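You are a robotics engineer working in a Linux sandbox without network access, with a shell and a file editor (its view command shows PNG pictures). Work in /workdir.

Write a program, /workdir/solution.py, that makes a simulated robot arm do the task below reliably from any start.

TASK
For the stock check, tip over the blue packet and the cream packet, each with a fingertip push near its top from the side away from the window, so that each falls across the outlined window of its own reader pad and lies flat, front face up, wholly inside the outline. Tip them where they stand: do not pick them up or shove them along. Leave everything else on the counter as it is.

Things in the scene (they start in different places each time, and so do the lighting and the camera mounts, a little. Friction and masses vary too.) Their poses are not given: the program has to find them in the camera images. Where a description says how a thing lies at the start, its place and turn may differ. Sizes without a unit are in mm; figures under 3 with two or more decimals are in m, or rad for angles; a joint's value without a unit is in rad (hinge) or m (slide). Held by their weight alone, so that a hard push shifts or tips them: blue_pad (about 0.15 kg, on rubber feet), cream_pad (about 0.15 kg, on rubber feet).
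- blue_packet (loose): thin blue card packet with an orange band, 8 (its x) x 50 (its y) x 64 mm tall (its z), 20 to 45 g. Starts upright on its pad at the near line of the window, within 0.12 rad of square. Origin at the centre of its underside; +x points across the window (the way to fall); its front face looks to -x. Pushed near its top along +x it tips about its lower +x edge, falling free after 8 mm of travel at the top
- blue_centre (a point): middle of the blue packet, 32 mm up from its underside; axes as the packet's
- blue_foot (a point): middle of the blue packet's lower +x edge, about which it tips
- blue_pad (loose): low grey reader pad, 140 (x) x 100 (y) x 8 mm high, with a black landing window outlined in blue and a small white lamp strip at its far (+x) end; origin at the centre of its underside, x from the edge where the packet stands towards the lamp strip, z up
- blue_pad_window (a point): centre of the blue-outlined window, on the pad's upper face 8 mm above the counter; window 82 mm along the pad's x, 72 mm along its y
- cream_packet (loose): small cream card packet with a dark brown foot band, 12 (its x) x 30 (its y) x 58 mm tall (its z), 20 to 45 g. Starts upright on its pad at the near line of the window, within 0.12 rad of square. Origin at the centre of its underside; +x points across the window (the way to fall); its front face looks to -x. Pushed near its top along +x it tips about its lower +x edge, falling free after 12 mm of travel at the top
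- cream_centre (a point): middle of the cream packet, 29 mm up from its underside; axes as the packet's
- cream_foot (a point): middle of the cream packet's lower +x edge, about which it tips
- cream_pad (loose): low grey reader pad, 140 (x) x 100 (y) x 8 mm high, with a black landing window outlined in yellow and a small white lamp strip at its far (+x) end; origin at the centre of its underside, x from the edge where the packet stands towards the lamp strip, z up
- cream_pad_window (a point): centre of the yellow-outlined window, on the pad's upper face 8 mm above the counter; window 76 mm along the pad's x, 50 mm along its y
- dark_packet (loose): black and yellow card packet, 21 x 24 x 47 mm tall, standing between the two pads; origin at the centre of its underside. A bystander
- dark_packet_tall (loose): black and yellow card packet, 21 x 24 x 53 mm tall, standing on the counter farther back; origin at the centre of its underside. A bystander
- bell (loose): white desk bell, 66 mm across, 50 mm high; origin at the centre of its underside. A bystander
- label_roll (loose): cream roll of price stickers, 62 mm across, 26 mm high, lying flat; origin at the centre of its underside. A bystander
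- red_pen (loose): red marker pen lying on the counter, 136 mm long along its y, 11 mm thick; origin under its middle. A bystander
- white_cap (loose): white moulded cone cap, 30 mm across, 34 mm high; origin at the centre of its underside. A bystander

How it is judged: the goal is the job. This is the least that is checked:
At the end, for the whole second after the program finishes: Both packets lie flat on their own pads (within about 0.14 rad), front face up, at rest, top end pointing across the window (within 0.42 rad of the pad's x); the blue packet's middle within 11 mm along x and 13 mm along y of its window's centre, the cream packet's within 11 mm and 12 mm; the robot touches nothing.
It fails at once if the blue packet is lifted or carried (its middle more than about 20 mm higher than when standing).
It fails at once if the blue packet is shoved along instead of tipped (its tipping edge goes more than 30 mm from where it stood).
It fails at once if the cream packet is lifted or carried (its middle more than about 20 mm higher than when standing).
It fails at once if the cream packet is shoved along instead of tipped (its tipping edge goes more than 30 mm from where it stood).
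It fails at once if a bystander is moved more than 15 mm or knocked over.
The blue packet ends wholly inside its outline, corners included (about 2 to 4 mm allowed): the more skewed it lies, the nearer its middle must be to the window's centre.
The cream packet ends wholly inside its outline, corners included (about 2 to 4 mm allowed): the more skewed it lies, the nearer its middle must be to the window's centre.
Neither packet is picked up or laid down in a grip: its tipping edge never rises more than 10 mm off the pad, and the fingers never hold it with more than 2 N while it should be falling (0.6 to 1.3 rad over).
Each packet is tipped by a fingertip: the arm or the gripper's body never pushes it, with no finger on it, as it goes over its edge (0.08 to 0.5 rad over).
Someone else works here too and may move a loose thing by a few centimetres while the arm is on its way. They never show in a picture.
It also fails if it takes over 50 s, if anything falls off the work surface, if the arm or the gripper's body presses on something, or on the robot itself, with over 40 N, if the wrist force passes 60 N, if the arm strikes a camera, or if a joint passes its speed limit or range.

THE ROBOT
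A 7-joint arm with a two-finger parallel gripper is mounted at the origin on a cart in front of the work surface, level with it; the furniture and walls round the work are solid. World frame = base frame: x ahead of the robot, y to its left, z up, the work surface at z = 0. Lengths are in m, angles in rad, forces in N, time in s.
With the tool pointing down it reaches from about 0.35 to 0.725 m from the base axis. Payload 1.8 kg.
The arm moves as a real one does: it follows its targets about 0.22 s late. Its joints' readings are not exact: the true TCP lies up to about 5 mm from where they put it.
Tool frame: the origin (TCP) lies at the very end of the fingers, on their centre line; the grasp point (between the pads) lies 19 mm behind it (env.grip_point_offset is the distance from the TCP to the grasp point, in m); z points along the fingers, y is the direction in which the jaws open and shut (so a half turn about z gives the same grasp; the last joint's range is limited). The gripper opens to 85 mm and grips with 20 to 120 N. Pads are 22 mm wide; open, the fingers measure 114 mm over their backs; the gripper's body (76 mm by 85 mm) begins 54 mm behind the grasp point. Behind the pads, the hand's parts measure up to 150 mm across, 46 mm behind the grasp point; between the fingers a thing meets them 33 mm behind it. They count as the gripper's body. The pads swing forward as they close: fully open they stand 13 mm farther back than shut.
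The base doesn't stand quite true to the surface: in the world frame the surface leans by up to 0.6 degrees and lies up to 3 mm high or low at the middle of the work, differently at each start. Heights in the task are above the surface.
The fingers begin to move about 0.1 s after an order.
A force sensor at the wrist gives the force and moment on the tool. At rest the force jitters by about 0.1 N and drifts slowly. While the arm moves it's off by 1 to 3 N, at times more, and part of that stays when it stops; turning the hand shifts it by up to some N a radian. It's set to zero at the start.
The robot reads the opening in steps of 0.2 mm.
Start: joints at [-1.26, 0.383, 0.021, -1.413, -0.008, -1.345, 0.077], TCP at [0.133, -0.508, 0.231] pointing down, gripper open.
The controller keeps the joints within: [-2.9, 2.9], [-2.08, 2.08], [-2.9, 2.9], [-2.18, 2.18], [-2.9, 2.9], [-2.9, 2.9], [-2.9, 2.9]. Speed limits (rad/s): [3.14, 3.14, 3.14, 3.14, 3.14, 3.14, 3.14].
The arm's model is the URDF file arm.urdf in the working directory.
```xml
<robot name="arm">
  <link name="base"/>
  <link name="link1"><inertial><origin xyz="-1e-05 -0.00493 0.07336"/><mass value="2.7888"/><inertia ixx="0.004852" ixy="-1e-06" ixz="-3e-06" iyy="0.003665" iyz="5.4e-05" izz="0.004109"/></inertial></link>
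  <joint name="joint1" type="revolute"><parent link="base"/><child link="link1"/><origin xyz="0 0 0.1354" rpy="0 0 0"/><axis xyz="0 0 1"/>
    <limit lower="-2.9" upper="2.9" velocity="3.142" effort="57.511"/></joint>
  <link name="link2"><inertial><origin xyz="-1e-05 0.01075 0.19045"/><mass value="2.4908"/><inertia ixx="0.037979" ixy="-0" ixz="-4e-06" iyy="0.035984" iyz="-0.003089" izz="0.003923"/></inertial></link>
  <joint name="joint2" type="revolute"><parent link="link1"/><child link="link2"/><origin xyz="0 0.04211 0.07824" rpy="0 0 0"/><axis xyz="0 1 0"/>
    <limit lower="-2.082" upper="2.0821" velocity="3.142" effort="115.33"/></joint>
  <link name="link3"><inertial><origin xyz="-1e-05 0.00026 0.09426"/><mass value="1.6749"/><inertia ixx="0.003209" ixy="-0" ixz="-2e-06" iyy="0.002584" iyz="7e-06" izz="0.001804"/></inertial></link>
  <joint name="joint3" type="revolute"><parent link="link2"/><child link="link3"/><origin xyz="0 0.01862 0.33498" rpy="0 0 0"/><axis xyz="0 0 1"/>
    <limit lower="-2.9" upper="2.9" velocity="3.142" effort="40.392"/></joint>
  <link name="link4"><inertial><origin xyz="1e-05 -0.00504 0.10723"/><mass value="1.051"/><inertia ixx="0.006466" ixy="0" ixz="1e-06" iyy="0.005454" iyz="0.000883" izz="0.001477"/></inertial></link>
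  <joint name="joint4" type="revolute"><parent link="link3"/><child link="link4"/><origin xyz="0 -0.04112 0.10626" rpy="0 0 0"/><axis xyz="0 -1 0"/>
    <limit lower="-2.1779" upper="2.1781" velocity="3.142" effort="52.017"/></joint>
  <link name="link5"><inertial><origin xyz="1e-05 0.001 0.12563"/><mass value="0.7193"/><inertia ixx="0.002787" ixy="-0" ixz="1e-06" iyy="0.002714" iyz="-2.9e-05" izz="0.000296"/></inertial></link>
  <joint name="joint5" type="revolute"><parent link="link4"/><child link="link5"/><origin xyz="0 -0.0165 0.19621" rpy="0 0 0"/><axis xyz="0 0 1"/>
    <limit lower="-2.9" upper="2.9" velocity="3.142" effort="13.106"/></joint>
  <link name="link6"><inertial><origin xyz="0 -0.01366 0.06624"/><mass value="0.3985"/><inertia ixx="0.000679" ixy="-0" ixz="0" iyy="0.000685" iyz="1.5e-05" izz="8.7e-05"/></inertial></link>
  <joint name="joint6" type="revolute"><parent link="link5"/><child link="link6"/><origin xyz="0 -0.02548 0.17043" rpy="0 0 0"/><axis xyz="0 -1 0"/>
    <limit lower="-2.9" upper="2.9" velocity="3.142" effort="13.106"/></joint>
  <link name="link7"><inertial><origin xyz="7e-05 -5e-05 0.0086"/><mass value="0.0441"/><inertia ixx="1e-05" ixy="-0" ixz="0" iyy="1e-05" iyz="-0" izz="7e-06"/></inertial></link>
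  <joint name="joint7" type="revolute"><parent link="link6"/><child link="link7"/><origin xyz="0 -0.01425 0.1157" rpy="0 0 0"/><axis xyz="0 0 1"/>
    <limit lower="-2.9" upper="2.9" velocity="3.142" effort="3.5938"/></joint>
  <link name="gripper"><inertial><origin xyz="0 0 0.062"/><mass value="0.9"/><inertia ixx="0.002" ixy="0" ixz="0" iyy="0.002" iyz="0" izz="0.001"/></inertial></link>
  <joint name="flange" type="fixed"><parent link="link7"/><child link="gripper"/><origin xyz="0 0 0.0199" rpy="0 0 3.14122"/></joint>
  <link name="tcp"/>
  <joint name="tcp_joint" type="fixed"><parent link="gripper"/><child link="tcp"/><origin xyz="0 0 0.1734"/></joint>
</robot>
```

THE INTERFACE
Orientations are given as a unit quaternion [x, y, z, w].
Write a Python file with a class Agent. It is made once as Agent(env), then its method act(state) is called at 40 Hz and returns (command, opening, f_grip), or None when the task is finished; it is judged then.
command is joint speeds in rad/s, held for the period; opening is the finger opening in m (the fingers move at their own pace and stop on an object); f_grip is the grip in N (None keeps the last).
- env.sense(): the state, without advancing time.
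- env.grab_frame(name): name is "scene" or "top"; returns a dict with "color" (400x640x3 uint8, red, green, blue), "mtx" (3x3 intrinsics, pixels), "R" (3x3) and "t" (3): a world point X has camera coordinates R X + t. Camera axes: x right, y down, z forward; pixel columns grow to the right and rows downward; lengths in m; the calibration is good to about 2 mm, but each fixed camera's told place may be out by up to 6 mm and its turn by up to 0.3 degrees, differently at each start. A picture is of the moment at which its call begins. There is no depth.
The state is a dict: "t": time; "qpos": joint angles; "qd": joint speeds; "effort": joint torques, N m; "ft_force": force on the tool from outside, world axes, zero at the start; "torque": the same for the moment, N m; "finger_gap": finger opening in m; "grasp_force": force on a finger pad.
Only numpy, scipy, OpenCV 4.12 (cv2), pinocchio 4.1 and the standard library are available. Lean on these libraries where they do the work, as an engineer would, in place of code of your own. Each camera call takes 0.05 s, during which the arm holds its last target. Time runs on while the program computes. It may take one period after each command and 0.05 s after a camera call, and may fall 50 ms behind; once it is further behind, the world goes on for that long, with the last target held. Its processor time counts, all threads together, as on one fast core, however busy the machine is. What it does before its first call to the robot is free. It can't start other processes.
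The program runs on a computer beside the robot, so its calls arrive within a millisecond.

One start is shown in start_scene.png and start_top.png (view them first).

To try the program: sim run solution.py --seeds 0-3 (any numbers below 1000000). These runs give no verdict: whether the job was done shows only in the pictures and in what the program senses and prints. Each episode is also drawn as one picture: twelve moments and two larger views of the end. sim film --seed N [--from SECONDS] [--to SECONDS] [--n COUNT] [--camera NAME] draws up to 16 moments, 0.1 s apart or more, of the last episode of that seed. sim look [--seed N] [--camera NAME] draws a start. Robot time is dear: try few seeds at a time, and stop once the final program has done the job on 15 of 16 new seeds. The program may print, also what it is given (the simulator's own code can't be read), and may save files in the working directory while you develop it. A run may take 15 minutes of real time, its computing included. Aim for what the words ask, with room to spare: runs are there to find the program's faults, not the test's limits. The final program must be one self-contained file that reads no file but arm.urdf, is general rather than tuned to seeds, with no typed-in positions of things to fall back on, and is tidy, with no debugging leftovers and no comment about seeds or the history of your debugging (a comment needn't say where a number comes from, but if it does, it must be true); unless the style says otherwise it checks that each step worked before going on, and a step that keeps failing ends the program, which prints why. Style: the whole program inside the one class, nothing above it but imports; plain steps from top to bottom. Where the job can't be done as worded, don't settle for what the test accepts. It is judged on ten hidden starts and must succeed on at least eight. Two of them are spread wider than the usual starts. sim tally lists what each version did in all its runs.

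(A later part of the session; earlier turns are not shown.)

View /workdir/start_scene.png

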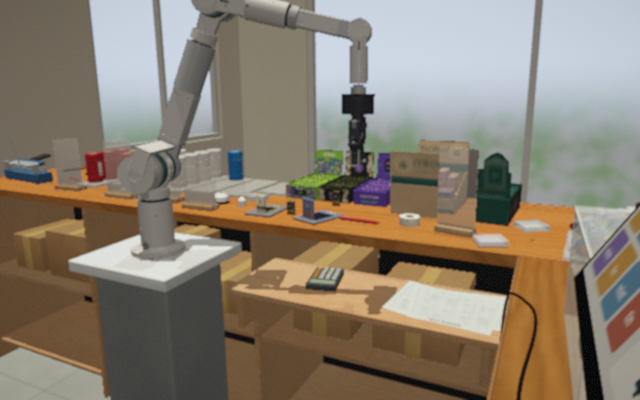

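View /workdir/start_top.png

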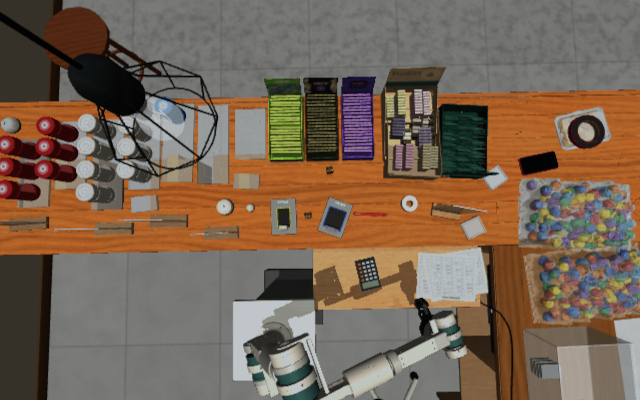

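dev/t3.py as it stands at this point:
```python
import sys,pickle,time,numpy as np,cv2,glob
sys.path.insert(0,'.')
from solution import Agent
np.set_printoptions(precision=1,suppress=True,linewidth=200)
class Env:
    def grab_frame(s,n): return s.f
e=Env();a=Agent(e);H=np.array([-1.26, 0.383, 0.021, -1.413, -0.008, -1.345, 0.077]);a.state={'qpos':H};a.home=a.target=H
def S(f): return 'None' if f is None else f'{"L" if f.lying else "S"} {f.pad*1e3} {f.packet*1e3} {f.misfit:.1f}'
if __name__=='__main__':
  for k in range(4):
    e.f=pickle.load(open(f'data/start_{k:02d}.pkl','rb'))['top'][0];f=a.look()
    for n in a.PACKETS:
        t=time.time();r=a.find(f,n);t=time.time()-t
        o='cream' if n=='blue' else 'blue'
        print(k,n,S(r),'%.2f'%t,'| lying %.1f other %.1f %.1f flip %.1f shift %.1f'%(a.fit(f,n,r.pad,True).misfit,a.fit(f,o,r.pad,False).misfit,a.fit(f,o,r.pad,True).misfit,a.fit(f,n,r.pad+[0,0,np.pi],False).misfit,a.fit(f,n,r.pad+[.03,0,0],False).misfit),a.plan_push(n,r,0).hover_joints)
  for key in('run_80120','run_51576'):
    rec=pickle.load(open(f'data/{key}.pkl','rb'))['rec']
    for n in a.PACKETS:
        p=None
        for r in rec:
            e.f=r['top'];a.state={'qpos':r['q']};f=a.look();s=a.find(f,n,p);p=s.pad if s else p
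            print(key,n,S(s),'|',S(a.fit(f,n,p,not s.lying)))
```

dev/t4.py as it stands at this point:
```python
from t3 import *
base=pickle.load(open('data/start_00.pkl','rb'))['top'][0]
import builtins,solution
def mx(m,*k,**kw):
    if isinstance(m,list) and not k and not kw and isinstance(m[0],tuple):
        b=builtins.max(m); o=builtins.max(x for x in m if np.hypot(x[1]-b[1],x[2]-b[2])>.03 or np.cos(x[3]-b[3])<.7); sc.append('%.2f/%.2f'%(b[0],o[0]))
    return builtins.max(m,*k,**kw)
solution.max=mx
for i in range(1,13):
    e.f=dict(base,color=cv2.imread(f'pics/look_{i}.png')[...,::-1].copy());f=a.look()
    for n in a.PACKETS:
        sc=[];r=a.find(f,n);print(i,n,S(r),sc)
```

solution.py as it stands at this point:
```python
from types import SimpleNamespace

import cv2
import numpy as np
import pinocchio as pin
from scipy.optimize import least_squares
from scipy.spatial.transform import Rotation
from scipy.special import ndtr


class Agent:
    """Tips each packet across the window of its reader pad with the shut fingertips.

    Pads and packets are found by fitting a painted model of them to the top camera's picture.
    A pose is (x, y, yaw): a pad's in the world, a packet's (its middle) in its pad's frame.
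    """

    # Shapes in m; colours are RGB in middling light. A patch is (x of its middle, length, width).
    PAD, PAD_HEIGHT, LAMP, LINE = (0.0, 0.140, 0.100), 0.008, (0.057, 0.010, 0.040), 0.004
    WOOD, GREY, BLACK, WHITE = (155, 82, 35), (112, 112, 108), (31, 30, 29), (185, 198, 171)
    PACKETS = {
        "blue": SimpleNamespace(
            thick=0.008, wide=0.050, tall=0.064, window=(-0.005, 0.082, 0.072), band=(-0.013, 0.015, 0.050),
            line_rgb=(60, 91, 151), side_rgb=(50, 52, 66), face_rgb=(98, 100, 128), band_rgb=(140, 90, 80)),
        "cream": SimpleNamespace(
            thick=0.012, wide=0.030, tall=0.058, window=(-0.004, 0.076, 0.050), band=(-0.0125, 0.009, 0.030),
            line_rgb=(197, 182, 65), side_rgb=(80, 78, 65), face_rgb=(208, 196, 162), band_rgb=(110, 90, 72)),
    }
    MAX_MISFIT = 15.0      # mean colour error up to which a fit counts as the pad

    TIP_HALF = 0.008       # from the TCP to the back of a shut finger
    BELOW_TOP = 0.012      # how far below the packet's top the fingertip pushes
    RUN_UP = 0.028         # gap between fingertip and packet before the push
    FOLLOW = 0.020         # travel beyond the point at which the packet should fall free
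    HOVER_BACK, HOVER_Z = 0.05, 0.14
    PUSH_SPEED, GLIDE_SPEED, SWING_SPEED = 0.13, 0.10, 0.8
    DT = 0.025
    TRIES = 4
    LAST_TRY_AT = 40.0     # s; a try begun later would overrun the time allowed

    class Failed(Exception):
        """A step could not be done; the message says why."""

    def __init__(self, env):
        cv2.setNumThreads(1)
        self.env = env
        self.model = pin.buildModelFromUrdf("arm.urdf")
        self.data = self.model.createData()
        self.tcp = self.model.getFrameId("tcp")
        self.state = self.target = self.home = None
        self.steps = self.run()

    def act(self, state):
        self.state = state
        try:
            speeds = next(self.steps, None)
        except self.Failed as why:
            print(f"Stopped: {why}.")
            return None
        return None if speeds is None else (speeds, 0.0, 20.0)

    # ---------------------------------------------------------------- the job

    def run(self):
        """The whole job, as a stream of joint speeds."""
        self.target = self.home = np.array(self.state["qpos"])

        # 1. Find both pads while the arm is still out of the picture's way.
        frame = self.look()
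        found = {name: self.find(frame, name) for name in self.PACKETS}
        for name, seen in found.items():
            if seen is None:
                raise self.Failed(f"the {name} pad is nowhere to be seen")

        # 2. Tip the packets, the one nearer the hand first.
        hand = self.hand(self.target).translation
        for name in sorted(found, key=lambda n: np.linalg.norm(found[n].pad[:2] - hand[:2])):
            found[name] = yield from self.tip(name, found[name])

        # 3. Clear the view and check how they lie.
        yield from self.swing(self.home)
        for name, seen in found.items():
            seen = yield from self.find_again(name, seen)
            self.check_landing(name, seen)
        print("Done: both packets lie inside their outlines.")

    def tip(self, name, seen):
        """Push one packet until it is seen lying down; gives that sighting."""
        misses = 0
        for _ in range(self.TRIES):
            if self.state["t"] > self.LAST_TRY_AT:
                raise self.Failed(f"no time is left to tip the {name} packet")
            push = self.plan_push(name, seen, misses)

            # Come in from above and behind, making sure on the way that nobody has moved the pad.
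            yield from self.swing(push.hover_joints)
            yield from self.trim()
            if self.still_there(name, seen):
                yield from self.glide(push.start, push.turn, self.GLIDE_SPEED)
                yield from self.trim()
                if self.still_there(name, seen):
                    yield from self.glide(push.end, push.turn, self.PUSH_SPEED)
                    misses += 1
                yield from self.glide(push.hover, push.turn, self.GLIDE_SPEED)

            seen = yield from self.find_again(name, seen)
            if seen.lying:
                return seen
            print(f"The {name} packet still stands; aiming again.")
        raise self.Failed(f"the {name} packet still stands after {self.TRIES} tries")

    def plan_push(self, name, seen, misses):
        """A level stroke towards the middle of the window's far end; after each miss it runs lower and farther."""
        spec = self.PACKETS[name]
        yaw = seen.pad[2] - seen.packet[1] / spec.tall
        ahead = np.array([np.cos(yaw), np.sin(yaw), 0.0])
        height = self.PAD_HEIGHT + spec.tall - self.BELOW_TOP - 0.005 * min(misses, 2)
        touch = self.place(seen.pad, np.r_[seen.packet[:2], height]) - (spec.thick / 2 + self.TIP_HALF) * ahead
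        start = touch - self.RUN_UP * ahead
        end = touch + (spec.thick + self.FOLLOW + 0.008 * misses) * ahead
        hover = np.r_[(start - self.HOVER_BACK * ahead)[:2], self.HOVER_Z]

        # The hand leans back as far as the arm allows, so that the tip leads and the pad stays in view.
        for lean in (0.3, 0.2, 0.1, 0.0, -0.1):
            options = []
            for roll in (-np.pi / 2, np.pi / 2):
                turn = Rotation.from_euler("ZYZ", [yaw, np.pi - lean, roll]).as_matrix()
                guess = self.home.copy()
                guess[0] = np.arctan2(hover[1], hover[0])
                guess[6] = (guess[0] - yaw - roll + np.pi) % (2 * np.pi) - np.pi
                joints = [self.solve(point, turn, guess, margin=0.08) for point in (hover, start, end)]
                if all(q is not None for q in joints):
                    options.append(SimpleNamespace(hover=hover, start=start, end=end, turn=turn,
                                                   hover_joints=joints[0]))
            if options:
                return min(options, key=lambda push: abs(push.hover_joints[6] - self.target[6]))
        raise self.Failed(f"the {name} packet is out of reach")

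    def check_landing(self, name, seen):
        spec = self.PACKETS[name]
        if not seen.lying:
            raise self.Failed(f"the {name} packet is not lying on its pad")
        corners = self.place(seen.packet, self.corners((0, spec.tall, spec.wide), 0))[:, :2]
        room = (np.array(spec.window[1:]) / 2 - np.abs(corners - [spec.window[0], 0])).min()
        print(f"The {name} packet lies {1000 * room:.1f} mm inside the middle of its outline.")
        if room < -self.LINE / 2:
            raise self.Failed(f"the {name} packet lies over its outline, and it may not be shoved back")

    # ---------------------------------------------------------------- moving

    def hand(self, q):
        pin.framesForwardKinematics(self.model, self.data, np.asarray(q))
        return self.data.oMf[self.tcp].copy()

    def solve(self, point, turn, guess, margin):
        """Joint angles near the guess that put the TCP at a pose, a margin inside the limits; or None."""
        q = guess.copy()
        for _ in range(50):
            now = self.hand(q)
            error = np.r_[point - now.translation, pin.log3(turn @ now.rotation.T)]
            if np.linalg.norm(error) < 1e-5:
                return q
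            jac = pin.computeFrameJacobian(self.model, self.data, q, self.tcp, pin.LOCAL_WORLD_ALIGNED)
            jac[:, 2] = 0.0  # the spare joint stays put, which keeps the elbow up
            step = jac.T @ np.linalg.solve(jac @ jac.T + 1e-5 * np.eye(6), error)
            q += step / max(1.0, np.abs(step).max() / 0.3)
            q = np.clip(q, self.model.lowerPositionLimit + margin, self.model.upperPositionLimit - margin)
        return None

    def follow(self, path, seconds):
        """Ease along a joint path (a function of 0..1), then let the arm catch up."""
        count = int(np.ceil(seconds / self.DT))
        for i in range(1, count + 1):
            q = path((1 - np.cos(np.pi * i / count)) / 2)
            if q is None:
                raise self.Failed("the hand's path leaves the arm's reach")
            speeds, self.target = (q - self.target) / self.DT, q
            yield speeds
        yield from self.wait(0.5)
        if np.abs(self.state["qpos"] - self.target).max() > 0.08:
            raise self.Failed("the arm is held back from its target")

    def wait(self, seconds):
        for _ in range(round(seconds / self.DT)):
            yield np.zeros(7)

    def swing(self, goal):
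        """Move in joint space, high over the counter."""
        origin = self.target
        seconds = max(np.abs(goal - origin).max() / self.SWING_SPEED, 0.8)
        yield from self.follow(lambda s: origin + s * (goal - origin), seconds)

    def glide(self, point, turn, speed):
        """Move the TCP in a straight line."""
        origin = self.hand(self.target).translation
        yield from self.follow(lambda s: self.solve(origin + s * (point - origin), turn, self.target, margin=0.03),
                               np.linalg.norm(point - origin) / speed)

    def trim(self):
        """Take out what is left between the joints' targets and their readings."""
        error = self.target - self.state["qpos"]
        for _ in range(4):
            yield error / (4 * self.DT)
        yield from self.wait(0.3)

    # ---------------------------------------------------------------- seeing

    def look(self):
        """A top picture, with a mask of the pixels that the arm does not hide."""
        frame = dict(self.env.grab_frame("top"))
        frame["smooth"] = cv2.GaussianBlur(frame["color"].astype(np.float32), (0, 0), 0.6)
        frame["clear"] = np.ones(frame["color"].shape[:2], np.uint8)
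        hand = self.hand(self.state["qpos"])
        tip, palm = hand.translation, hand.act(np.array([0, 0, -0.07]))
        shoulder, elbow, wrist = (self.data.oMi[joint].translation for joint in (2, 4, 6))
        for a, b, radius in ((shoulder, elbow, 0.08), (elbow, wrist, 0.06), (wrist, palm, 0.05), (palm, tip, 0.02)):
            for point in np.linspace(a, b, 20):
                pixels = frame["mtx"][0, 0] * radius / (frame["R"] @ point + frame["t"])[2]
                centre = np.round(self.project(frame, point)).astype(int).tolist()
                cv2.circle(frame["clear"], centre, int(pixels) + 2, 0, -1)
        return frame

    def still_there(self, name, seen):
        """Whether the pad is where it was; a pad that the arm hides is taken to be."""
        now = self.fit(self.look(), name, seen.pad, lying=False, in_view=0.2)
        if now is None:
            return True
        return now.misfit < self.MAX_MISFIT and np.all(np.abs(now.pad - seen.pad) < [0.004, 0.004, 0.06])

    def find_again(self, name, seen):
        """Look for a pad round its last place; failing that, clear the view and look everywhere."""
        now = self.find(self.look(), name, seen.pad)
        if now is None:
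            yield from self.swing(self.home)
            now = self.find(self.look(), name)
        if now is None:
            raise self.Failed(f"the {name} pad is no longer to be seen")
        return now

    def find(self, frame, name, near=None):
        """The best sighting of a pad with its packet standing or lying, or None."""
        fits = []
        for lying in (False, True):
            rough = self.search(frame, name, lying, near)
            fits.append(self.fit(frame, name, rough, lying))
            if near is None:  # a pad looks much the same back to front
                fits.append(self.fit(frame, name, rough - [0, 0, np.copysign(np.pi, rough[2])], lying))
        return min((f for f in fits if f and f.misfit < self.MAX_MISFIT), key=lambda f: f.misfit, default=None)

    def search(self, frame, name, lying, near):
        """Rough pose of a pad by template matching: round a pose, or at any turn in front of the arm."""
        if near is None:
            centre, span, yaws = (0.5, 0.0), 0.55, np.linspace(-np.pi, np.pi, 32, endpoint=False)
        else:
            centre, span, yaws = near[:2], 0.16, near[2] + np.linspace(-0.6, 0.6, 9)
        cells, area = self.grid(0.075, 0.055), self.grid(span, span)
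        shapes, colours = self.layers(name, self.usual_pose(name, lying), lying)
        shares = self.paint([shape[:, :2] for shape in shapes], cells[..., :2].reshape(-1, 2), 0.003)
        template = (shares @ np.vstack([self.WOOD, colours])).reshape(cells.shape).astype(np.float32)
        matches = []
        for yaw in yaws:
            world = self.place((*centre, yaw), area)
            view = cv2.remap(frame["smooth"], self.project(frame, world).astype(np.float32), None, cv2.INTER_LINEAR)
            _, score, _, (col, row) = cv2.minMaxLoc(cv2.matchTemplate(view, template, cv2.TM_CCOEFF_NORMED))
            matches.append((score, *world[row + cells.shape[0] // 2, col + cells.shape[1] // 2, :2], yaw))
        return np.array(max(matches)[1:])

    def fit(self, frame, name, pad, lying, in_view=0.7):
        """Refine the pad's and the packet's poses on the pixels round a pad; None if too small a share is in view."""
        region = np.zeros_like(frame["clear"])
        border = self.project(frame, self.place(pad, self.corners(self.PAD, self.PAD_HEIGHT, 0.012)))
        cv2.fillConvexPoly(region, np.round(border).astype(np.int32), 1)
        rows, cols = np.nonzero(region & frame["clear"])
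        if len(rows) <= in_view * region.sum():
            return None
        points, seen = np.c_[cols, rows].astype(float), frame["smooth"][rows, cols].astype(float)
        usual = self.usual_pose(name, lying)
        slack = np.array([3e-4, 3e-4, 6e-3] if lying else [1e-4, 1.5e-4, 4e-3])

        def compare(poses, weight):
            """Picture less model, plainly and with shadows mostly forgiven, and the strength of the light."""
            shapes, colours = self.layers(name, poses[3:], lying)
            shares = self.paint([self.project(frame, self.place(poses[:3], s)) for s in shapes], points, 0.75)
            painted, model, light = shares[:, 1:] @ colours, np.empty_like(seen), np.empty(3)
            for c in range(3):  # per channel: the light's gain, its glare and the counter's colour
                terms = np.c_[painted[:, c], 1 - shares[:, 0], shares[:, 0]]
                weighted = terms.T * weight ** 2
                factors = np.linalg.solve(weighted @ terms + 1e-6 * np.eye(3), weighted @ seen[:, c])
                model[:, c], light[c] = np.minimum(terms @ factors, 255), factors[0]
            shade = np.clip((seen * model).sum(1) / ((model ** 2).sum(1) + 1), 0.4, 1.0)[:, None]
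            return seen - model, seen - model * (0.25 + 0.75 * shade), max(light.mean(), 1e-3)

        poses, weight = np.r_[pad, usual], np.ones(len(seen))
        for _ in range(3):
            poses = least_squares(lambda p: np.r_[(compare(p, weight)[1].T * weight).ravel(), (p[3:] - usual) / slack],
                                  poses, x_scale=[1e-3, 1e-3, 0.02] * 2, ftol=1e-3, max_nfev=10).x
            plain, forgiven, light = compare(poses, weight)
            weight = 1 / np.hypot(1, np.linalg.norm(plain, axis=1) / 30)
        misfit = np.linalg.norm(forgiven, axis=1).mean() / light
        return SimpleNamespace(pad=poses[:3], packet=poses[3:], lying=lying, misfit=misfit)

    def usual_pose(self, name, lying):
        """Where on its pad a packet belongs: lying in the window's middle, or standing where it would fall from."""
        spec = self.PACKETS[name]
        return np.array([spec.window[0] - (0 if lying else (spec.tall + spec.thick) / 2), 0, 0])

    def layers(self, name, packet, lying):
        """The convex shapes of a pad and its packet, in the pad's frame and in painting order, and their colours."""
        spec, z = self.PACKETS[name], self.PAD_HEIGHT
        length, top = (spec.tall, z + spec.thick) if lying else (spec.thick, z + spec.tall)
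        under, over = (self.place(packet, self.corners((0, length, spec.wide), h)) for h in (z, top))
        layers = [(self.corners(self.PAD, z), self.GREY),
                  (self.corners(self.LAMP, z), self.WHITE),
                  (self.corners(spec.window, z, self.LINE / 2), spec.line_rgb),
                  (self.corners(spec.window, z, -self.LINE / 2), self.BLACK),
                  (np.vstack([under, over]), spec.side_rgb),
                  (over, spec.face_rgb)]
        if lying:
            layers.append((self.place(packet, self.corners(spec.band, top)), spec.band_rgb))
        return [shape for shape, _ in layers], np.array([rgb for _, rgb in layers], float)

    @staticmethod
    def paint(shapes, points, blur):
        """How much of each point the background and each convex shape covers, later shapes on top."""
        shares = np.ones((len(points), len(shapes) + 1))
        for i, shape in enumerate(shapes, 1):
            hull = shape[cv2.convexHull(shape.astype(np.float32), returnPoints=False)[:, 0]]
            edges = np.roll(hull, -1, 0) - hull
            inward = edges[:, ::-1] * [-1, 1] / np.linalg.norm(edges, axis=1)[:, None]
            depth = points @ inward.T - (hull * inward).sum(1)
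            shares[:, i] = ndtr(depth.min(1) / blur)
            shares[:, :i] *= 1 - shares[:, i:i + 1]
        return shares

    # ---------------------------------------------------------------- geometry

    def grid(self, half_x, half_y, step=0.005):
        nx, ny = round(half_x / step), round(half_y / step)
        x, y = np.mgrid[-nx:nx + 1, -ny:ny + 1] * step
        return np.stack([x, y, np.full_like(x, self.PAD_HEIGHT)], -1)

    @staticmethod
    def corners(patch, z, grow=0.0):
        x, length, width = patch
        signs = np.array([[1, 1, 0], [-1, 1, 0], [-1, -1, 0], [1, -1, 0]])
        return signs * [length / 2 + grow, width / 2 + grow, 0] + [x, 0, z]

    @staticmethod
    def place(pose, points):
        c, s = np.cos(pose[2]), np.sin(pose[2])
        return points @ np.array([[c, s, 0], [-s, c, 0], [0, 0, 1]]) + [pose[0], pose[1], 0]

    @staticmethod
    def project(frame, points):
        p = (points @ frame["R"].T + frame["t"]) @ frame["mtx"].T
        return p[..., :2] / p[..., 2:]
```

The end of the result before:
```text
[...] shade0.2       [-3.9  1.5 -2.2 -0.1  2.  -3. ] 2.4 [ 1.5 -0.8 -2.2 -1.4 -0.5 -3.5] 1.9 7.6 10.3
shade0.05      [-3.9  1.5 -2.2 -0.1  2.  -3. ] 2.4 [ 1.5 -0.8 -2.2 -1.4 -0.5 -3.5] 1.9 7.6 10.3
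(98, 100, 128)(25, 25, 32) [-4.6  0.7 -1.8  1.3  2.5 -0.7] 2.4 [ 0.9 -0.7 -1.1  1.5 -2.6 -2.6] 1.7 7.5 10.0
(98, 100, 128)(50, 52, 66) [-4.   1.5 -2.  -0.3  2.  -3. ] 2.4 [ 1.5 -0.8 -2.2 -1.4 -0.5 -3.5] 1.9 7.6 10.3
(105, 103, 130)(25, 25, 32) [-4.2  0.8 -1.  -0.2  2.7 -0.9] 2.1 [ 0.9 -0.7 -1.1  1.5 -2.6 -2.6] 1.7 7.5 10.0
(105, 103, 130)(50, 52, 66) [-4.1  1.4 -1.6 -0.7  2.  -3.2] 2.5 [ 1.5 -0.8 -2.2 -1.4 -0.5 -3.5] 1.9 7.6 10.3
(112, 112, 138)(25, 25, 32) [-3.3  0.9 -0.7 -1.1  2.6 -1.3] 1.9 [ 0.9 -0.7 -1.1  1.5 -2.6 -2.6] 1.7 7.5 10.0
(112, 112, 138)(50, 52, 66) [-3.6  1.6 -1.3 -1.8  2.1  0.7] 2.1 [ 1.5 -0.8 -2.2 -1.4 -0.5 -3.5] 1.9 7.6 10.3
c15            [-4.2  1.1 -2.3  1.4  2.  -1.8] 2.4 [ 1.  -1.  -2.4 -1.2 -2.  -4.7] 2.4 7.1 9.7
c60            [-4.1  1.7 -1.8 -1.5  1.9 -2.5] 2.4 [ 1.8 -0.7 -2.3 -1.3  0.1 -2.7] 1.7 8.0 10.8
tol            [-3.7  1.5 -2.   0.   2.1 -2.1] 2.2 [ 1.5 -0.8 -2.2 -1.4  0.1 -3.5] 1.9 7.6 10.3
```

```bash
cd /workdir; python3 - <<'E'
s=open('solution.py').read()
def rep(a,b):
    global s
    assert a in s,a
    s=s.replace(a,b)
rep("[1e-4, 1.5e-4, 4e-3]","[1e-4, 2e-4, 8e-3]")
rep("side_rgb=(50, 52, 66), face_rgb=(98, 100, 128), band_rgb=(140, 90, 80)),","side_rgb=(32, 32, 40), face_rgb=(104, 104, 132), band_rgb=(140, 90, 80),\n            tap_offset=0.014, tap_speed=0.12),")
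rep("side_rgb=(80, 78, 65), face_rgb=(208, 196, 162), band_rgb=(110, 90, 72)),","side_rgb=(55, 53, 46), face_rgb=(208, 196, 162), band_rgb=(105, 86, 66),\n            tap_offset=0.009, tap_speed=0.07),")
rep("MAX_MISFIT = 15.0 ","MAX_MISFIT = 20.0 ")
rep("PUSH_SPEED, GLIDE_SPEED, SWING_SPEED = 0.13,","PUSH_SPEED, GLIDE_SPEED, SWING_SPEED = 0.02,")
rep("    HOVER_BACK,","    MIN_ROOM = 0.0035      # a packet that would land nearer than this to a side line is steered\n    HOVER_BACK,")
rep("push.turn, self.PUSH_SPEED)","push.turn, push.speed)")
a=s.index("    def plan_push");b=s.index("        start = touch")
s=s[:a]+'''    def plan_push(self, name, seen, misses):
        """A level stroke just under the packet's top; after each miss it runs lower and farther."""
        spec = self.PACKETS[name]

        # Pushed slowly at its middle, a packet falls the way it faces. If that would bring its top end
        # to a side line, a brisker tap on that side of it turns it back towards the window's middle.
        drift = seen.packet[1] + (spec.tall + spec.thick / 2) * np.sin(seen.packet[2])
        if (spec.window[2] - spec.wide) / 2 - abs(drift) < self.MIN_ROOM and not misses:
            skew, offset, speed = -seen.packet[1] / spec.tall, np.sign(drift) * spec.tap_offset, spec.tap_speed
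            print(f"The {name} packet stands askew; steering its fall.")
        else:
            skew, offset, speed = seen.packet[2], 0.0, self.PUSH_SPEED

        yaw = seen.pad[2] + skew
        ahead = np.array([np.cos(yaw), np.sin(yaw), 0.0])
        height = self.PAD_HEIGHT + spec.tall - self.BELOW_TOP - 0.005 * min(misses, 2)
        spot = self.place(seen.pad, self.place(seen.packet, np.array([-spec.thick / 2, offset, height])))
        touch = spot - self.TIP_HALF * ahead
'''+s[b:]
rep("""turn=turn,
                                                   hover_joints""","""turn=turn, speed=speed,
                                                   hover_joints""")
open('solution.py','w').write(s)
E
for o in 0.0 0.006 -0.006; do (cat solution.py dev/tail.py; echo "SIDE,UP=$o,0; Agent.MIN_ROOM=0.009"; cat dev/exp2_tail.py) > dev/expC.py; echo "== $o"; sim run dev/expC.py --seeds 0,4 | grep -E "ran|lies|askew|Stop| L |rror" | uniq; done
```

```text
== 0.0
seed 0: ran (21.92 s, 2.94 s of it while the program computed)
    The cream packet stands askew; steering its fall.
      9.2 find cream L [ 463.2 -229.1  339.6] [ -5.7   0.3 -41.2] 6.1
    The blue packet stands askew; steering its fall.
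      17.1 find blue L [ 482.1   20.6 -727.9] [-1.7  2.7 12.4] 8.4
      20.0 find blue L [ 482.1   20.5 -727.5] [-1.8  2.8 12.1] 7.1
    The blue packet lies 5.5 mm inside the middle of its outline.
      20.0 find cream L [ 463.2 -229.1  339.6] [ -5.8   0.3 -41.3] 6.1
    The cream packet lies 6.6 mm inside the middle of its outline.
seed 4: ran (22.38 s, 2.91 s of it while the program computed)
    The cream packet stands askew; steering its fall.
      10.3 find cream L [ 513.9 -336.8 -492. ] [-0.9  5.5 22.7] 10.4
    The blue packet stands askew; steering its fall.
      17.9 find blue L [ 539.1  -94.2 -633.5] [ -4.3   0.5 -71.8] 8.6
      20.5 find blue L [ 539.1  -94.2 -633.6] [ -4.3   0.5 -71.6] 8.3
    The blue packet lies 6.6 mm inside the middle of its outline.
      20.5 find cream L [ 513.9 -336.8 -492.2] [-0.9  5.5 23.6] 10.3
    The cream packet lies 3.8 mm inside the middle of its outline.
== 0.006
seed 0: ran (23.02 s, 4.05 s of it while the program computed)
    The cream packet stands askew; steering its fall.
      10.2 find cream L [ 463.2 -229.1  339.5] [ -5.7   0.4 -39.5] 6.1
    The blue packet stands askew; steering its fall.
      18.1 find blue L [ 482.1   20.6 -728.1] [-1.5  2.   2.9] 8.5
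      21.1 find blue L [ 482.1   20.5 -727.6] [-1.6  2.   2.2] 7.1
    The blue packet lies 5.5 mm inside the middle of its outline.
      21.1 find cream L [ 463.2 -229.1  339.6] [ -5.7   0.4 -39.5] 6.1
    The cream packet lies 6.7 mm inside the middle of its outline.
seed 4: ran (22.07 s, 2.6 s of it while the program computed)
    The cream packet stands askew; steering its fall.
      10.2 find cream L [ 513.9 -336.7 -491.9] [-0.7  4.5 -7.4] 10.5
    The blue packet stands askew; steering its fall.
      17.6 find blue L [ 539.1  -94.2 -633.7] [ -4.2  -0.2 -82.9] 8.6
      20.2 find blue L [ 539.1  -94.2 -633.7] [ -4.2  -0.2 -82.7] 8.3
    The blue packet lies 6.3 mm inside the middle of its outline.
      20.2 find cream L [ 513.9 -336.7 -492.1] [-0.7  4.5 -8.1] 10.4
    The cream packet lies 5.3 mm inside the middle of its outline.
== -0.006
seed 0: ran (22.1 s, 3.1 s of it while the program computed)
    The cream packet stands askew; steering its fall.
      9.2 find cream L [ 463.2 -229.1  339.4] [-6.6  4.3 51.9] 6.1
    The blue packet stands askew; steering its fall.
      17.1 find blue L [ 482.1   20.5 -728.2] [-1.9  4.1 48.5] 8.6
      20.1 find blue L [ 482.1   20.5 -727.7] [-2.   4.2 48.9] 7.2
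    The blue packet lies 4.8 mm inside the middle of its outline.
      20.1 find cream L [ 463.2 -229.1  339.2] [-6.6  4.4 52.1] 6.1
    The cream packet lies 4.2 mm inside the middle of its outline.
seed 4: ran (22.23 s, 2.73 s of it while the program computed)
    The cream packet stands askew; steering its fall.
      10.3 find cream L [ 513.8 -336.8 -492.1] [ -1.6   8.2 105. ] 10.5
    The blue packet stands askew; steering its fall.
      17.8 find blue L [ 539.1  -94.2 -633.5] [ -4.3   1.7 -27.9] 8.6
      20.4 find blue L [ 539.1  -94.2 -633.5] [ -4.3   1.7 -28.4] 8.3
    The blue packet lies 7.6 mm inside the middle of its outline.
      20.4 find cream L [ 513.8 -336.8 -492.3] [ -1.6   8.2 105.3] 10.4
    The cream packet lies -1.1 mm inside the middle of its outline.
```

```bash
cd /workdir; cat > dev/t9.py <<'E'
from t3 import *
rec=pickle.load(open('data/run_85178.pkl','rb'))['rec']
f=rec[0]['scene'];t=rec[0]['top']
im=cv2.resize(np.mean([r['scene']['color'] for r in(rec[0],rec[-1])],0).astype('u1')[130:230,150:290,::-1],None,fx=7,fy=7,interpolation=cv2.INTER_CUBIC)
it=cv2.resize(t['color'][160:260,160:300,::-1],None,fx=7,fy=7,interpolation=cv2.INTER_CUBIC)
for z in(0,.05,.1,.14):
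    u,v=a.project(f,np.array([.41,.13,z]));cv2.circle(im,(int((u-149.5)*7),int((v-129.5)*7)),3,(0,0,255),-1)
u,v=a.project(t,np.array([.41,.13,0]));cv2.circle(it,(int((u-159.5)*7),int((v-159.5)*7)),3,(0,0,255),-1)
cv2.imwrite('dev/m.png',np.hstack([im,it]))
E
python3 dev/t9.py; sim film --seed 5 --from 13 --to 20 --n 4 --camera scene
```

View /workdir/dev/m.png

```text
picture: /workdir/pics/part_0_5.png
```

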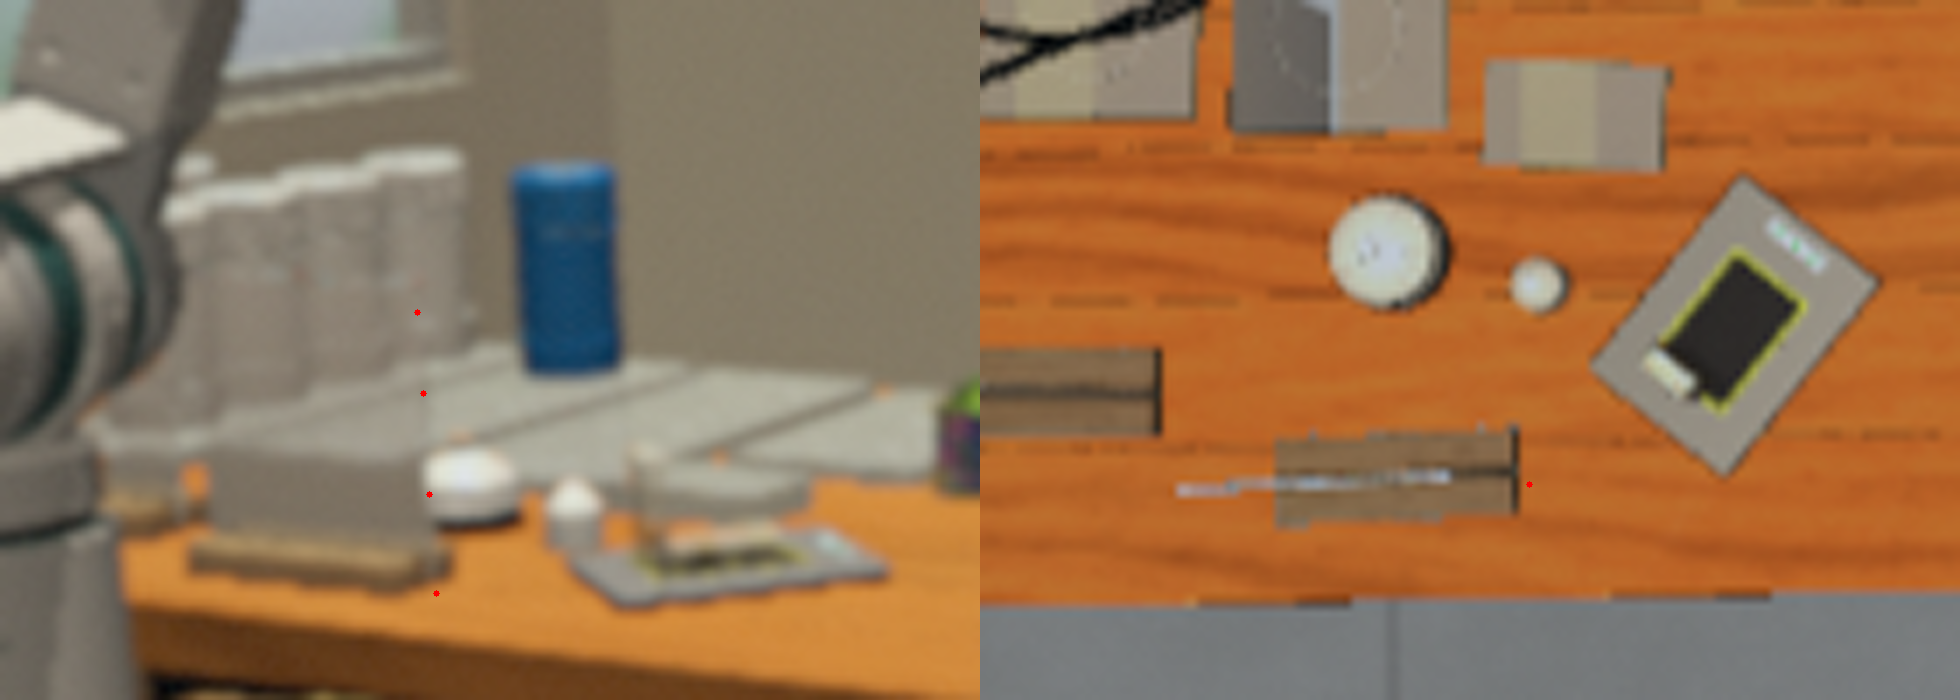

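```bash
cd /workdir; python3 - <<'E'
s=open('solution.py').read()
def rep(a,b):
    global s
    assert a in s,a
    s=s.replace(a,b)
rep("tap_offset=0.014","tap_offset=0.016");rep("tap_offset=0.009","tap_offset=0.011")
rep("RUN_UP = 0.028 ","RUN_UP = 0.025 ")
rep("    HOVER_BACK, HOVER_Z = 0.05, 0.14\n","    HOVER_Z = 0.18\n")
rep("LAST_TRY_AT = 40.0","LAST_TRY_AT = 36.0")
rep("""    class Failed""","""    # The clear sign holder that is part of the counter, as a box, and the shut hand as balls (y, z, radius).
    SIGN = ((0.405, 0.128, 0.0), (0.425, 0.280, 0.155))
    HAND = ((0, -0.015, 0.016), (0.025, -0.055, 0.024), (-0.025, -0.055, 0.024),
            (0.045, -0.085, 0.024), (-0.045, -0.085, 0.024), (0, -0.105, 0.048))
    CLEARANCE = 0.015

    class Failed""")
a=s.index("            # Come in from above");b=s.index("            seen = yield from self.find_again(name, seen)\n            if seen.lying")
s=s[:a]+'''            # Come down behind the packet in stages, making sure at each that nobody has moved the pad.
            yield from self.swing(push.hover_joints)
            for point in push.way_in:
                yield from self.glide(point, push.turn, self.GLIDE_SPEED)
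                yield from self.trim()
                if not self.still_there(name, seen):
                    print(f"The {name} pad has been moved.")
                    break
            else:
                yield from self.glide(push.end, push.turn, push.speed)
                misses += 1
            yield from self.glide(push.way_in[0], push.turn, self.GLIDE_SPEED)

'''+s[b:]
a=s.index("        hover = np.r_[");b=s.index("    def check_landing")
s=s[:a]+'''        way_in = [np.r_[(start - 0.05 * ahead)[:2], self.HOVER_Z], start - 0.015 * ahead + [0, 0, 0.04], start]

        turn, hover_joints = self.choose_hand_turn(name, yaw, way_in + [end])
        return SimpleNamespace(way_in=way_in, end=end, speed=speed, turn=turn, hover_joints=hover_joints)

    def choose_hand_turn(self, name, yaw, route):
        """How to hold the hand along a route, a finger's back leading, and the joints at the route's start.

        It leans back as far as it can, which keeps the pad in view, or else away from the sign holder.
        """
        for back, right in ((0.3, 0), (0.2, 0), (0.1, 0), (0, 0), (-0.1, 0), (0, 0.25), (-0.15, 0.4), (-0.2, 0.6)):
            options = []
            for roll in (-np.pi / 2, np.pi / 2):
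                turn = Rotation.from_euler("ZXYZ", [yaw, right, np.pi - back, roll]).as_matrix()
                guess = self.home.copy()
                guess[0] = np.arctan2(route[0][1], route[0][0])
                guess[6] = (guess[0] - yaw - roll + np.pi) % (2 * np.pi) - np.pi
                joints = [self.solve(point, turn, guess, margin=0.08) for point in route]
                if all(q is not None for q in joints) and self.clearance(route, turn) > self.CLEARANCE:
                    options.append((turn, joints[0]))
            if options:
                return min(options, key=lambda option: abs(option[1][6] - self.target[6]))
        raise self.Failed(f"the hand cannot get behind the {name} packet")

    def clearance(self, route, turn):
        """The least gap between the hand and the sign holder along a route."""
        balls = np.array(self.HAND)
        points = np.linspace(route[:-1], route[1:], 8).reshape(-1, 1, 3) + balls[:, :2] @ turn[:, 1:].T
        return (np.linalg.norm(points - np.clip(points, *self.SIGN), axis=2) - balls[:, 2]).min()

'''+s[b:]
rep("""            print(f"The {name} packet still stands; aiming again.")
""","""            print(f"The {name} packet still stands; aiming again.")
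""")
rep("""        origin = self.hand(self.target).translation
        yield from self.follow(lambda s: self.solve(origin + s * (point - origin), turn, self.target, margin=0.03),
                               np.linalg.norm(point - origin) / speed)""","""        origin = self.hand(self.target).translation
        distance = np.linalg.norm(point - origin)
        if distance > 1e-4:
            yield from self.follow(lambda s: self.solve(origin + s * (point - origin), turn, self.target, margin=0.03),
                                   distance / speed)""")
open('solution.py','w').write(s)
E
cat > dev/t10.py <<'E'
from t3 import *
from types import SimpleNamespace as N
from collections import Counter
import solution; solution.print=lambda *x:None
e.f=pickle.load(open('data/start_00.pkl','rb'))['top'][0]
rng=np.random.default_rng(0);C=Counter();V=[];Z=[];T=[];CL=[]
def view(q,pad):
    a.state={'qpos':q};f=a.look();reg=np.zeros((400,640),'u1');cv2.fillConvexPoly(reg,np.round(a.project(f,a.place(pad,a.corners(a.PAD,.008,.012)))).astype('i4'),1);return (reg&f['clear']).sum()/reg.sum()
prev=H
for i in range(600):
    pad=np.array([rng.uniform(.42,.62),rng.uniform(-.46,.07),rng.uniform(-.95,.95)]);n='cream'
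    a.target=prev if i%2 else H
    t=time.time()
    try:p=a.plan_push(n,N(pad=pad,packet=np.array([-.04,0,0.])),0)
    except a.Failed: print('fail',pad*1e3);continue
    T.append(time.time()-t)
    z=p.turn[:,2];C[(round(float(z@[np.cos(pad[2]),np.sin(pad[2]),0]),1),round(float(z@[-np.sin(pad[2]),np.cos(pad[2]),0]),1))]+=1
    for q0,q1 in((a.target,p.hover_joints),(p.hover_joints,H)):
        hs=[a.hand(q) for q in np.linspace(q0,q1,20)]
        Z.append(min(h.translation[2] for h in hs));CL.append(min(a.clearance([h.translation]*2,h.rotation) for h in hs))
    V.append([view(p.hover_joints,pad),view(a.solve(p.way_in[2],p.turn,p.hover_joints,.03),pad)]);prev=p.hover_joints
np.set_printoptions(precision=3)
print(C,np.percentile(V,[0,2,5,10,50],axis=0),np.percentile(Z,[0,5]),np.percentile(CL,[0,1,5]),max(T))
E
OMP_NUM_THREADS=1 python3 dev/t10.py
```

```text
Traceback (most recent call last):
  File "/workdir/dev/t10.py", line 14, in <module>
    try:p=a.plan_push(n,N(pad=pad,packet=np.array([-.04,0,0.])),0)
          ~~~~~~~~~~~^^^^^^^^^^^^^^^^^^^^^^^^^^^^^^^^^^^^^^^^^^^^^
  File "/workdir/solution.py", line 145, in plan_push
    turn, hover_joints = self.choose_hand_turn(name, yaw, way_in + [end])
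                         ~~~~~~~~~~~~~~~~~~~~~^^^^^^^^^^^^^^^^^^^^^^^^^^^
  File "/workdir/solution.py", line 156, in choose_hand_turn
    turn = Rotation.from_euler("ZXYZ", [yaw, right, np.pi - back, roll]).as_matrix()
           ~~~~~~~~~~~~~~~~~~~^^^^^^^^^^^^^^^^^^^^^^^^^^^^^^^^^^^^^^^^^^
  File "scipy/spatial/transform/_rotation.pyx", line 1413, in scipy.spatial.transform._rotation.Rotation.from_euler
ValueError: Expected axis specification to be a non-empty string of upto 3 characters, got ZXYZ
```

```bash
cd /workdir; python3 - <<'E'
s=open('solution.py').read()
s=s.replace("""Rotation.from_euler("ZXYZ", [yaw, right, np.pi - back, roll]).as_matrix()""","""(Rotation.from_euler("ZXY", [yaw, right, np.pi - back]) * Rotation.from_euler("Z", roll)).as_matrix()""")
open('solution.py','w').write(s)
E
OMP_NUM_THREADS=1 python3 dev/t10.py
```

```text
fail [ 467.9    4.5 -838.7]
fail [ 501.3   22.3 -868.2]
fail [ 458.8   40.9 -641.1]
fail [ 474.7   37.2 -902.1]
fail [ 473.1   39.2 -737.5]
fail [ 543.3   36.  -833. ]
fail [ 470.3   66.5 -878.1]
fail [ 425.9   42.9 -548.9]
Counter({(0.3, 0.0): 414, (0.1, -0.0): 52, (0.2, 0.0): 42, (0.0, -0.0): 39, (-0.1, 0.0): 36, (0.0, 0.2): 5, (-0.1, 0.4): 3, (-0.2, 0.6): 1}) [[0.776 0.439]
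 [0.934 0.582]
 [0.979 0.695]
 [0.993 0.738]
 [1.    0.821]] [0.168 0.177] [0.031 0.043 0.066] 0.10805964469909668
```

```bash
cd /workdir; python3 - <<'E'
s=open('solution.py').read()
def rep(a,b):
    global s
    assert a in s,a
    s=s.replace(a,b)
rep("(start - 0.05 * ahead)","(start - 0.025 * ahead)");rep("start - 0.015 * ahead + [0, 0, 0.04]","start - 0.01 * ahead + [0, 0, 0.04]")
a=s.index("        for back, right in");b=s.index("    def clearance")
s=s[:a]+'''        options = []
        for rank, (back, right) in enumerate(self.LEANS):
            lean = Rotation.from_euler("ZXY", [yaw, right, np.pi - back])
            for roll in (-np.pi / 2, np.pi / 2):
                turn = (lean * Rotation.from_euler("Z", roll)).as_matrix()
                guess = self.home.copy()
                guess[0] = np.arctan2(route[0][1], route[0][0])
                guess[6] = (guess[0] - yaw - roll + np.pi) % (2 * np.pi) - np.pi
                joints = [self.solve(point, turn, guess, margin=0.08) for point in route]
                gap = round(min(self.clearance(route, turn), self.CLEARANCE), 4)
                if gap > 0 and all(q is not None for q in joints):
                    options.append(((-gap, rank, abs(joints[0][6] - self.target[6])), turn, joints[0]))
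        if not options:
            raise self.Failed(f"the hand cannot get behind the {name} packet")
        return min(options, key=lambda option: option[0])[1:]

'''+s[b:]
rep("    CLEARANCE = 0.015\n","""    CLEARANCE = 0.015
    # How the hand may lean (back, to the right) from the line of the push, best first.
    LEANS = ((0.3, 0), (0.2, 0), (0.1, 0), (0, 0), (-0.1, 0), (0, 0.25), (-0.25, 0), (-0.2, 0.3), (-0.3, 0.5))
""")
open('solution.py','w').write(s)
E
sed -i 's/    z=p.turn/    g=a.clearance(p.way_in+[p.end],p.turn)\n    if g<.015: print("tight",pad*1e3,round(g*1e3))\n    z=p.turn/' dev/t10.py; OMP_NUM_THREADS=1 python3 dev/t10.py
```

```text
tight [ 474.7   37.2 -902.1] 6
fail [ 470.3   66.5 -878.1]
Counter({(0.3, 0.0): 416, (0.1, -0.0): 51, (0.0, -0.0): 42, (0.2, 0.0): 41, (-0.1, -0.0): 33, (-0.2, 0.0): 6, (0.0, 0.2): 5, (-0.3, 0.5): 4, (-0.2, 0.3): 1}) [[0.663 0.439]
 [0.8   0.583]
 [0.85  0.661]
 [0.882 0.731]
 [0.97  0.821]] [0.166 0.177] [0.025 0.042 0.067] 0.13146042823791504
```

```bash
cd /workdir; cat > dev/fault_tail.py <<'E'

Base2=Agent
class Agent(Base2):
    def tip(s,name,seen):
        if name=='blue': seen.pad=seen.pad+[0.02,-0.025,0.15]
        return (yield from super().tip(name,seen))
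    def plan_push(s,name,seen,misses):
        p=super().plan_push(name,seen,misses)
        if name=='cream' and not misses:
            p.way_in[2]=p.way_in[2]+[0,0,.025];p.end=p.end+[0,0,.025]
        return p
E
cat solution.py dev/tail.py dev/fault_tail.py > dev/fault.py; sim run dev/fault.py --seeds 6; cat solution.py dev/tail.py > dev/rec.py; sim run dev/rec.py --seeds 7-10 | grep -v drawn
```

```text
seed 6: ran (43.89 s, 5.19 s of it while the program computed)
  peaks (forces smoothed over 0.04 s; joint_speed as a share of its limit): {'wrist_N': 2.5, 'joint_speed': 0.39}
  printed:
      0.0 find blue S [ 466.6   -3.7 -185.9] [ -44.8   -2.2 -151.3] 6.4
      0.0 find cream S [ 460.9 -281.7 -251.1] [ -37.7    1.3 -103. ] 8.1
      5.9 check [-0.2 -0.4  0.1] cream S [ 460.8 -281.7 -251.3] [-37.7   1.3 -87.4] 8.4
      7.8 check [ 0.   0.1 -0.3] cream S [ 460.8 -281.7 -249.8] [-37.7   1.4 -89.9] 8.5
      8.9 check [ 0.5 -0.1 -0.1] cream S [ 460.6 -281.6 -251. ] [ -38.6    1.2 -170. ] 7.6
      14.2 find cream S [ 460.8 -281.7 -251.3] [-37.7   1.3 -87.5] 8.4
    The cream packet still stands; aiming again.
      16.4 check [ 0.4 -0.5  0.3] cream S [ 460.8 -281.7 -251.1] [-37.7   1.3 -81.4] 8.5
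      18.3 check [ 0.1  0.2 -0.4] cream S [ 460.8 -281.7 -249.9] [-37.7   1.3 -84.5] 8.5
      19.8 check [ 0.1  0.2 -0.4] cream S [ 460.6 -281.6 -251.1] [ -38.6    1.1 -172. ] 7.5
      25.8 find cream L [ 460.6 -281.6 -250.5] [  0.2  -1.9 -90.2] 10.7
    The blue packet stands askew; steering its fall.
      27.8 check [-0.2  0.2 -0. ] blue S [ 466.6   -3.6 -184.6] [-42.2   0.4  -0.8] 6.5
    The blue pad has been moved.
      27.8 find blue S [ 466.6   -3.7 -187. ] [-42.5  -0.4  -3.3] 6.1
    The blue packet still stands; aiming again.
      30.1 check [-0.1  0.3 -0. ] blue S [ 466.6   -3.7 -187.1] [ -45.    -2.3 -132.5] 7.3
      32.0 check [ 0.   0.2 -0.3] blue S [ 466.6   -3.7 -186.2] [ -45.1   -1.8 -129.5] 6.6
      33.6 check [ 0.  -0.1 -0.3] blue S [ 466.6   -3.7 -186.2] [ -42.1   -3.1 -141.9] 6.0
      38.9 find blue L [ 466.5   -3.6 -186.7] [  -6.8   -8.4 -105.7] 9.3
      41.9 find blue L [ 466.6   -3.6 -186.3] [  -6.8   -8.4 -106.5] 8.4
    The blue packet lies -0.7 mm inside the middle of its outline.
      41.9 find cream L [ 460.7 -281.6 -250.1] [  0.1  -2.  -91.4] 10.4
    The cream packet lies 3.6 mm inside the middle of its outline.
    Done: both packets lie inside their outlines.
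    saved run_50621
seed 6 drawn, picture: /workdir/pics/film_28_6.png
1 run
seed 7: ran (28.16 s, 3.81 s of it while the program computed)
  peaks (forces smoothed over 0.04 s; joint_speed as a share of its limit): {'wrist_N': 3.33, 'joint_speed': 0.38}
  printed:
      0.0 find blue S [ 511.8 -160.5   65.4] [-45.8  -1.1 -58.3] 7.5
      0.0 find cream S [ 582.7 -377.4  149.6] [-38.5  -1.8  49. ] 7.9
      4.8 check [-0.3 -0.8 -0.5] cream S [ 582.6 -377.4  149.3] [-38.4  -1.9  49.6] 9.5
      6.7 check [ 0.8  0.9 -0.7] cream S [ 582.5 -377.4  149.5] [-38.2  -1.9  44.7] 9.6
      8.1 check [ 0.2  0.2 -0.4] cream S [ 582.5 -377.5  150. ] [-38.1  -1.8  46.8] 9.6
      13.6 find cream L [ 582.4 -377.4  149. ] [-1.7 -0.3 14.3] 9.9
      15.5 check [-0.9  0.5 -0.6] blue S [ 511.8 -160.5   65.7] [-46.1  -1.7 -48.3] 9.1
      17.3 check [-1.1  1.3 -1.2] blue S [ 511.7 -160.5   65.6] [-46.9  -2.2 -76.6] 8.3
      18.7 check [-0.   0.2 -0.4] blue S [ 511.7 -160.5   65.2] [-46.1  -0.8 -63.8] 7.7
      24.0 find blue L [ 511.8 -160.5   66.3] [  -8.    -5.1 -100.1] 11.3
      26.2 find blue L [ 511.9 -160.5   65.7] [  -8.1   -5.  -100.6] 9.7
    The blue packet lies 2.9 mm inside the middle of its outline.
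      26.2 find cream L [ 582.5 -377.4  149.5] [-1.8 -0.3 13.5] 8.5
    The cream packet lies 6.6 mm inside the middle of its outline.
    Done: both packets lie inside their outlines.
    saved run_25057
seed 8: ran (27.49 s, 4.19 s of it while the program computed)
  peaks (forces smoothed over 0.04 s; joint_speed as a share of its limit): {'wrist_N': 2.67, 'joint_speed': 0.37}
  printed:
      0.0 find blue S [ 478.6 -358.4  386.9] [-42.9   1.8  13.6] 6.7
      0.0 find cream S [ 555.6 -124.3  671.5] [-41.5   2.4  65.7] 9.6
      3.8 check [1.1 0.5 0.1] blue S [ 478.6 -358.4  387.5] [-42.7   2.    9.4] 7.4
      5.6 check [ 0.8  0.6 -0.3] blue S [ 478.6 -358.4  387.4] [-43.6   3.   63.4] 7.8
      7.0 check [ 0.   0.  -0.4] blue S [ 478.5 -358.4  387. ] [-43.8   1.9  61.8] 7.5
      12.2 find blue L [ 478.5 -358.5  387.5] [-6.6  4.   0.5] 11.0
    The cream packet stands askew; steering its fall.
      14.3 check [-0.7 -0.7 -0.3] cream S [ 555.5 -124.4  674.1] [-41.2   2.4  65.8] 10.1
      16.3 check [-0.5  0.5 -0.6] cream S [ 555.4 -124.4  672.8] [-41.2   2.6  76.3] 10.5
      17.7 check [ 0.   0.2 -0.4] cream S [ 555.3 -124.4  671. ] [-41.5   4.4 126.8] 9.2
      21.3 find cream L [ 555.4 -124.5  673.7] [ -1.7   0.5 -11.6] 20.0
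      23.0 find blue L [ 478.5 -358.5  387.1] [-6.6  4.  -0.4] 10.4
    The blue packet lies 7.0 mm inside the middle of its outline.
      23.0 find cream None
      24.9 find cream L [ 555.6 -124.3  671.6] [-1.8  0.3  5.6] 19.7
    The cream packet lies 6.8 mm inside the middle of its outline.
    Done: both packets lie inside their outlines.
    saved run_75469
seed 9: ran (24.92 s, 2.9 s of it while the program computed)
  peaks (forces smoothed over 0.04 s; joint_speed as a share of its limit): {'wrist_N': 2.89, 'joint_speed': 0.37}
  printed:
      0.0 find blue S [ 565.2 -279.2  415.3] [ -42.5   -0.6 -120.6] 7.8
      0.0 find cream S [506.2 -15.  621.1] [-38.2   5.5 -39.8] 9.2
    The blue packet stands askew; steering its fall.
      3.9 check [-1.6 -1.3 -1.2] blue S [ 565.2 -279.2  414.7] [ -42.5   -0.6 -118.6] 8.2
      5.8 check [ 0.3  1.2 -1.1] blue S [ 565.1 -279.3  414.6] [ -42.5   -1.7 -124.8] 8.0
      7.2 check [-0.   0.1 -0.4] blue S [ 565.  -279.3  416. ] [ -42.8   -1.8 -203.4] 7.1
      10.2 find blue L [ 565.2 -279.2  414.1] [ -4.9   0.1 -16. ] 11.1
      12.2 check [-0.9 -0.1 -0.5] cream S [506.  -15.  621.7] [-38.    5.7   3. ] 10.0
      14.0 check [-1.3  0.3 -1. ] cream S [506.  -15.1 622. ] [-37.7   5.7 -49.2] 9.6
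      15.5 check [-0.1  0.2 -0.4] cream S [505.9 -15.1 621.8] [-42.8   4.3 206.1] 8.8
      21.1 find cream L [505.9 -15.2 624.3] [ -1.3   3.6 -71.6] 14.8
      23.1 find blue L [ 565.3 -279.2  414.5] [ -5.    0.1 -16.2] 10.6
    The blue packet lies 8.6 mm inside the middle of its outline.
      23.1 find cream L [506.2 -15.1 621.7] [ -1.6   3.6 -70.4] 13.2
    The cream packet lies 4.4 mm inside the middle of its outline.
    Done: both packets lie inside their outlines.
    saved run_85024
seed 10: ran (27.87 s, 3.77 s of it while the program computed)
  peaks (forces smoothed over 0.04 s; joint_speed as a share of its limit): {'wrist_N': 2.42, 'joint_speed': 0.37}
  printed:
      0.0 find blue S [ 475.4 -363.9 -193.8] [-39.4   0.6  93.6] 6.5
      0.0 find cream S [ 550.9 -120.4  399.5] [-40.3   2.5  33. ] 7.0
      4.7 check [-1.5 -0.8 -0.5] blue S [ 475.4 -363.9 -194.1] [-39.4   0.7  94.6] 7.5
      6.5 check [-0.3  0.7 -0.9] blue S [ 475.1 -363.8 -191.8] [-39.9   3.3 136.4] 8.0
      8.0 check [ 0.   0.1 -0.4] blue S [ 474.9 -363.8 -192.6] [-39.6   4.2 200.1] 7.6
      13.2 find blue L [ 475.3 -363.9 -194. ] [-3.1  5.7 44.7] 11.6
      15.2 check [-0.4  0.2 -0.3] cream S [ 550.8 -120.4  400.9] [-40.2   2.7  39.5] 8.8
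      17.1 check [-0.4  0.3 -0.6] cream S [ 550.8 -120.4  400. ] [-40.3   2.7  59.6] 7.8
      18.5 check [ 0.   0.1 -0.4] cream S [ 550.7 -120.4  399.5] [-42.1   2.2 251.5] 7.4
      24.0 find cream L [ 550.9 -120.4  399.9] [-5.3  1.3 -0.1] 9.7
      25.9 find blue L [ 475.3 -363.9 -193.4] [-3.1  5.6 49.9] 10.4
    The blue packet lies 3.8 mm inside the middle of its outline.
      25.9 find cream L [ 550.9 -120.4  398.6] [-5.4  1.3  2.9] 8.0
    The cream packet lies 7.6 mm inside the middle of its outline.
    Done: both packets lie inside their outlines.
    saved run_80373
4 run
```

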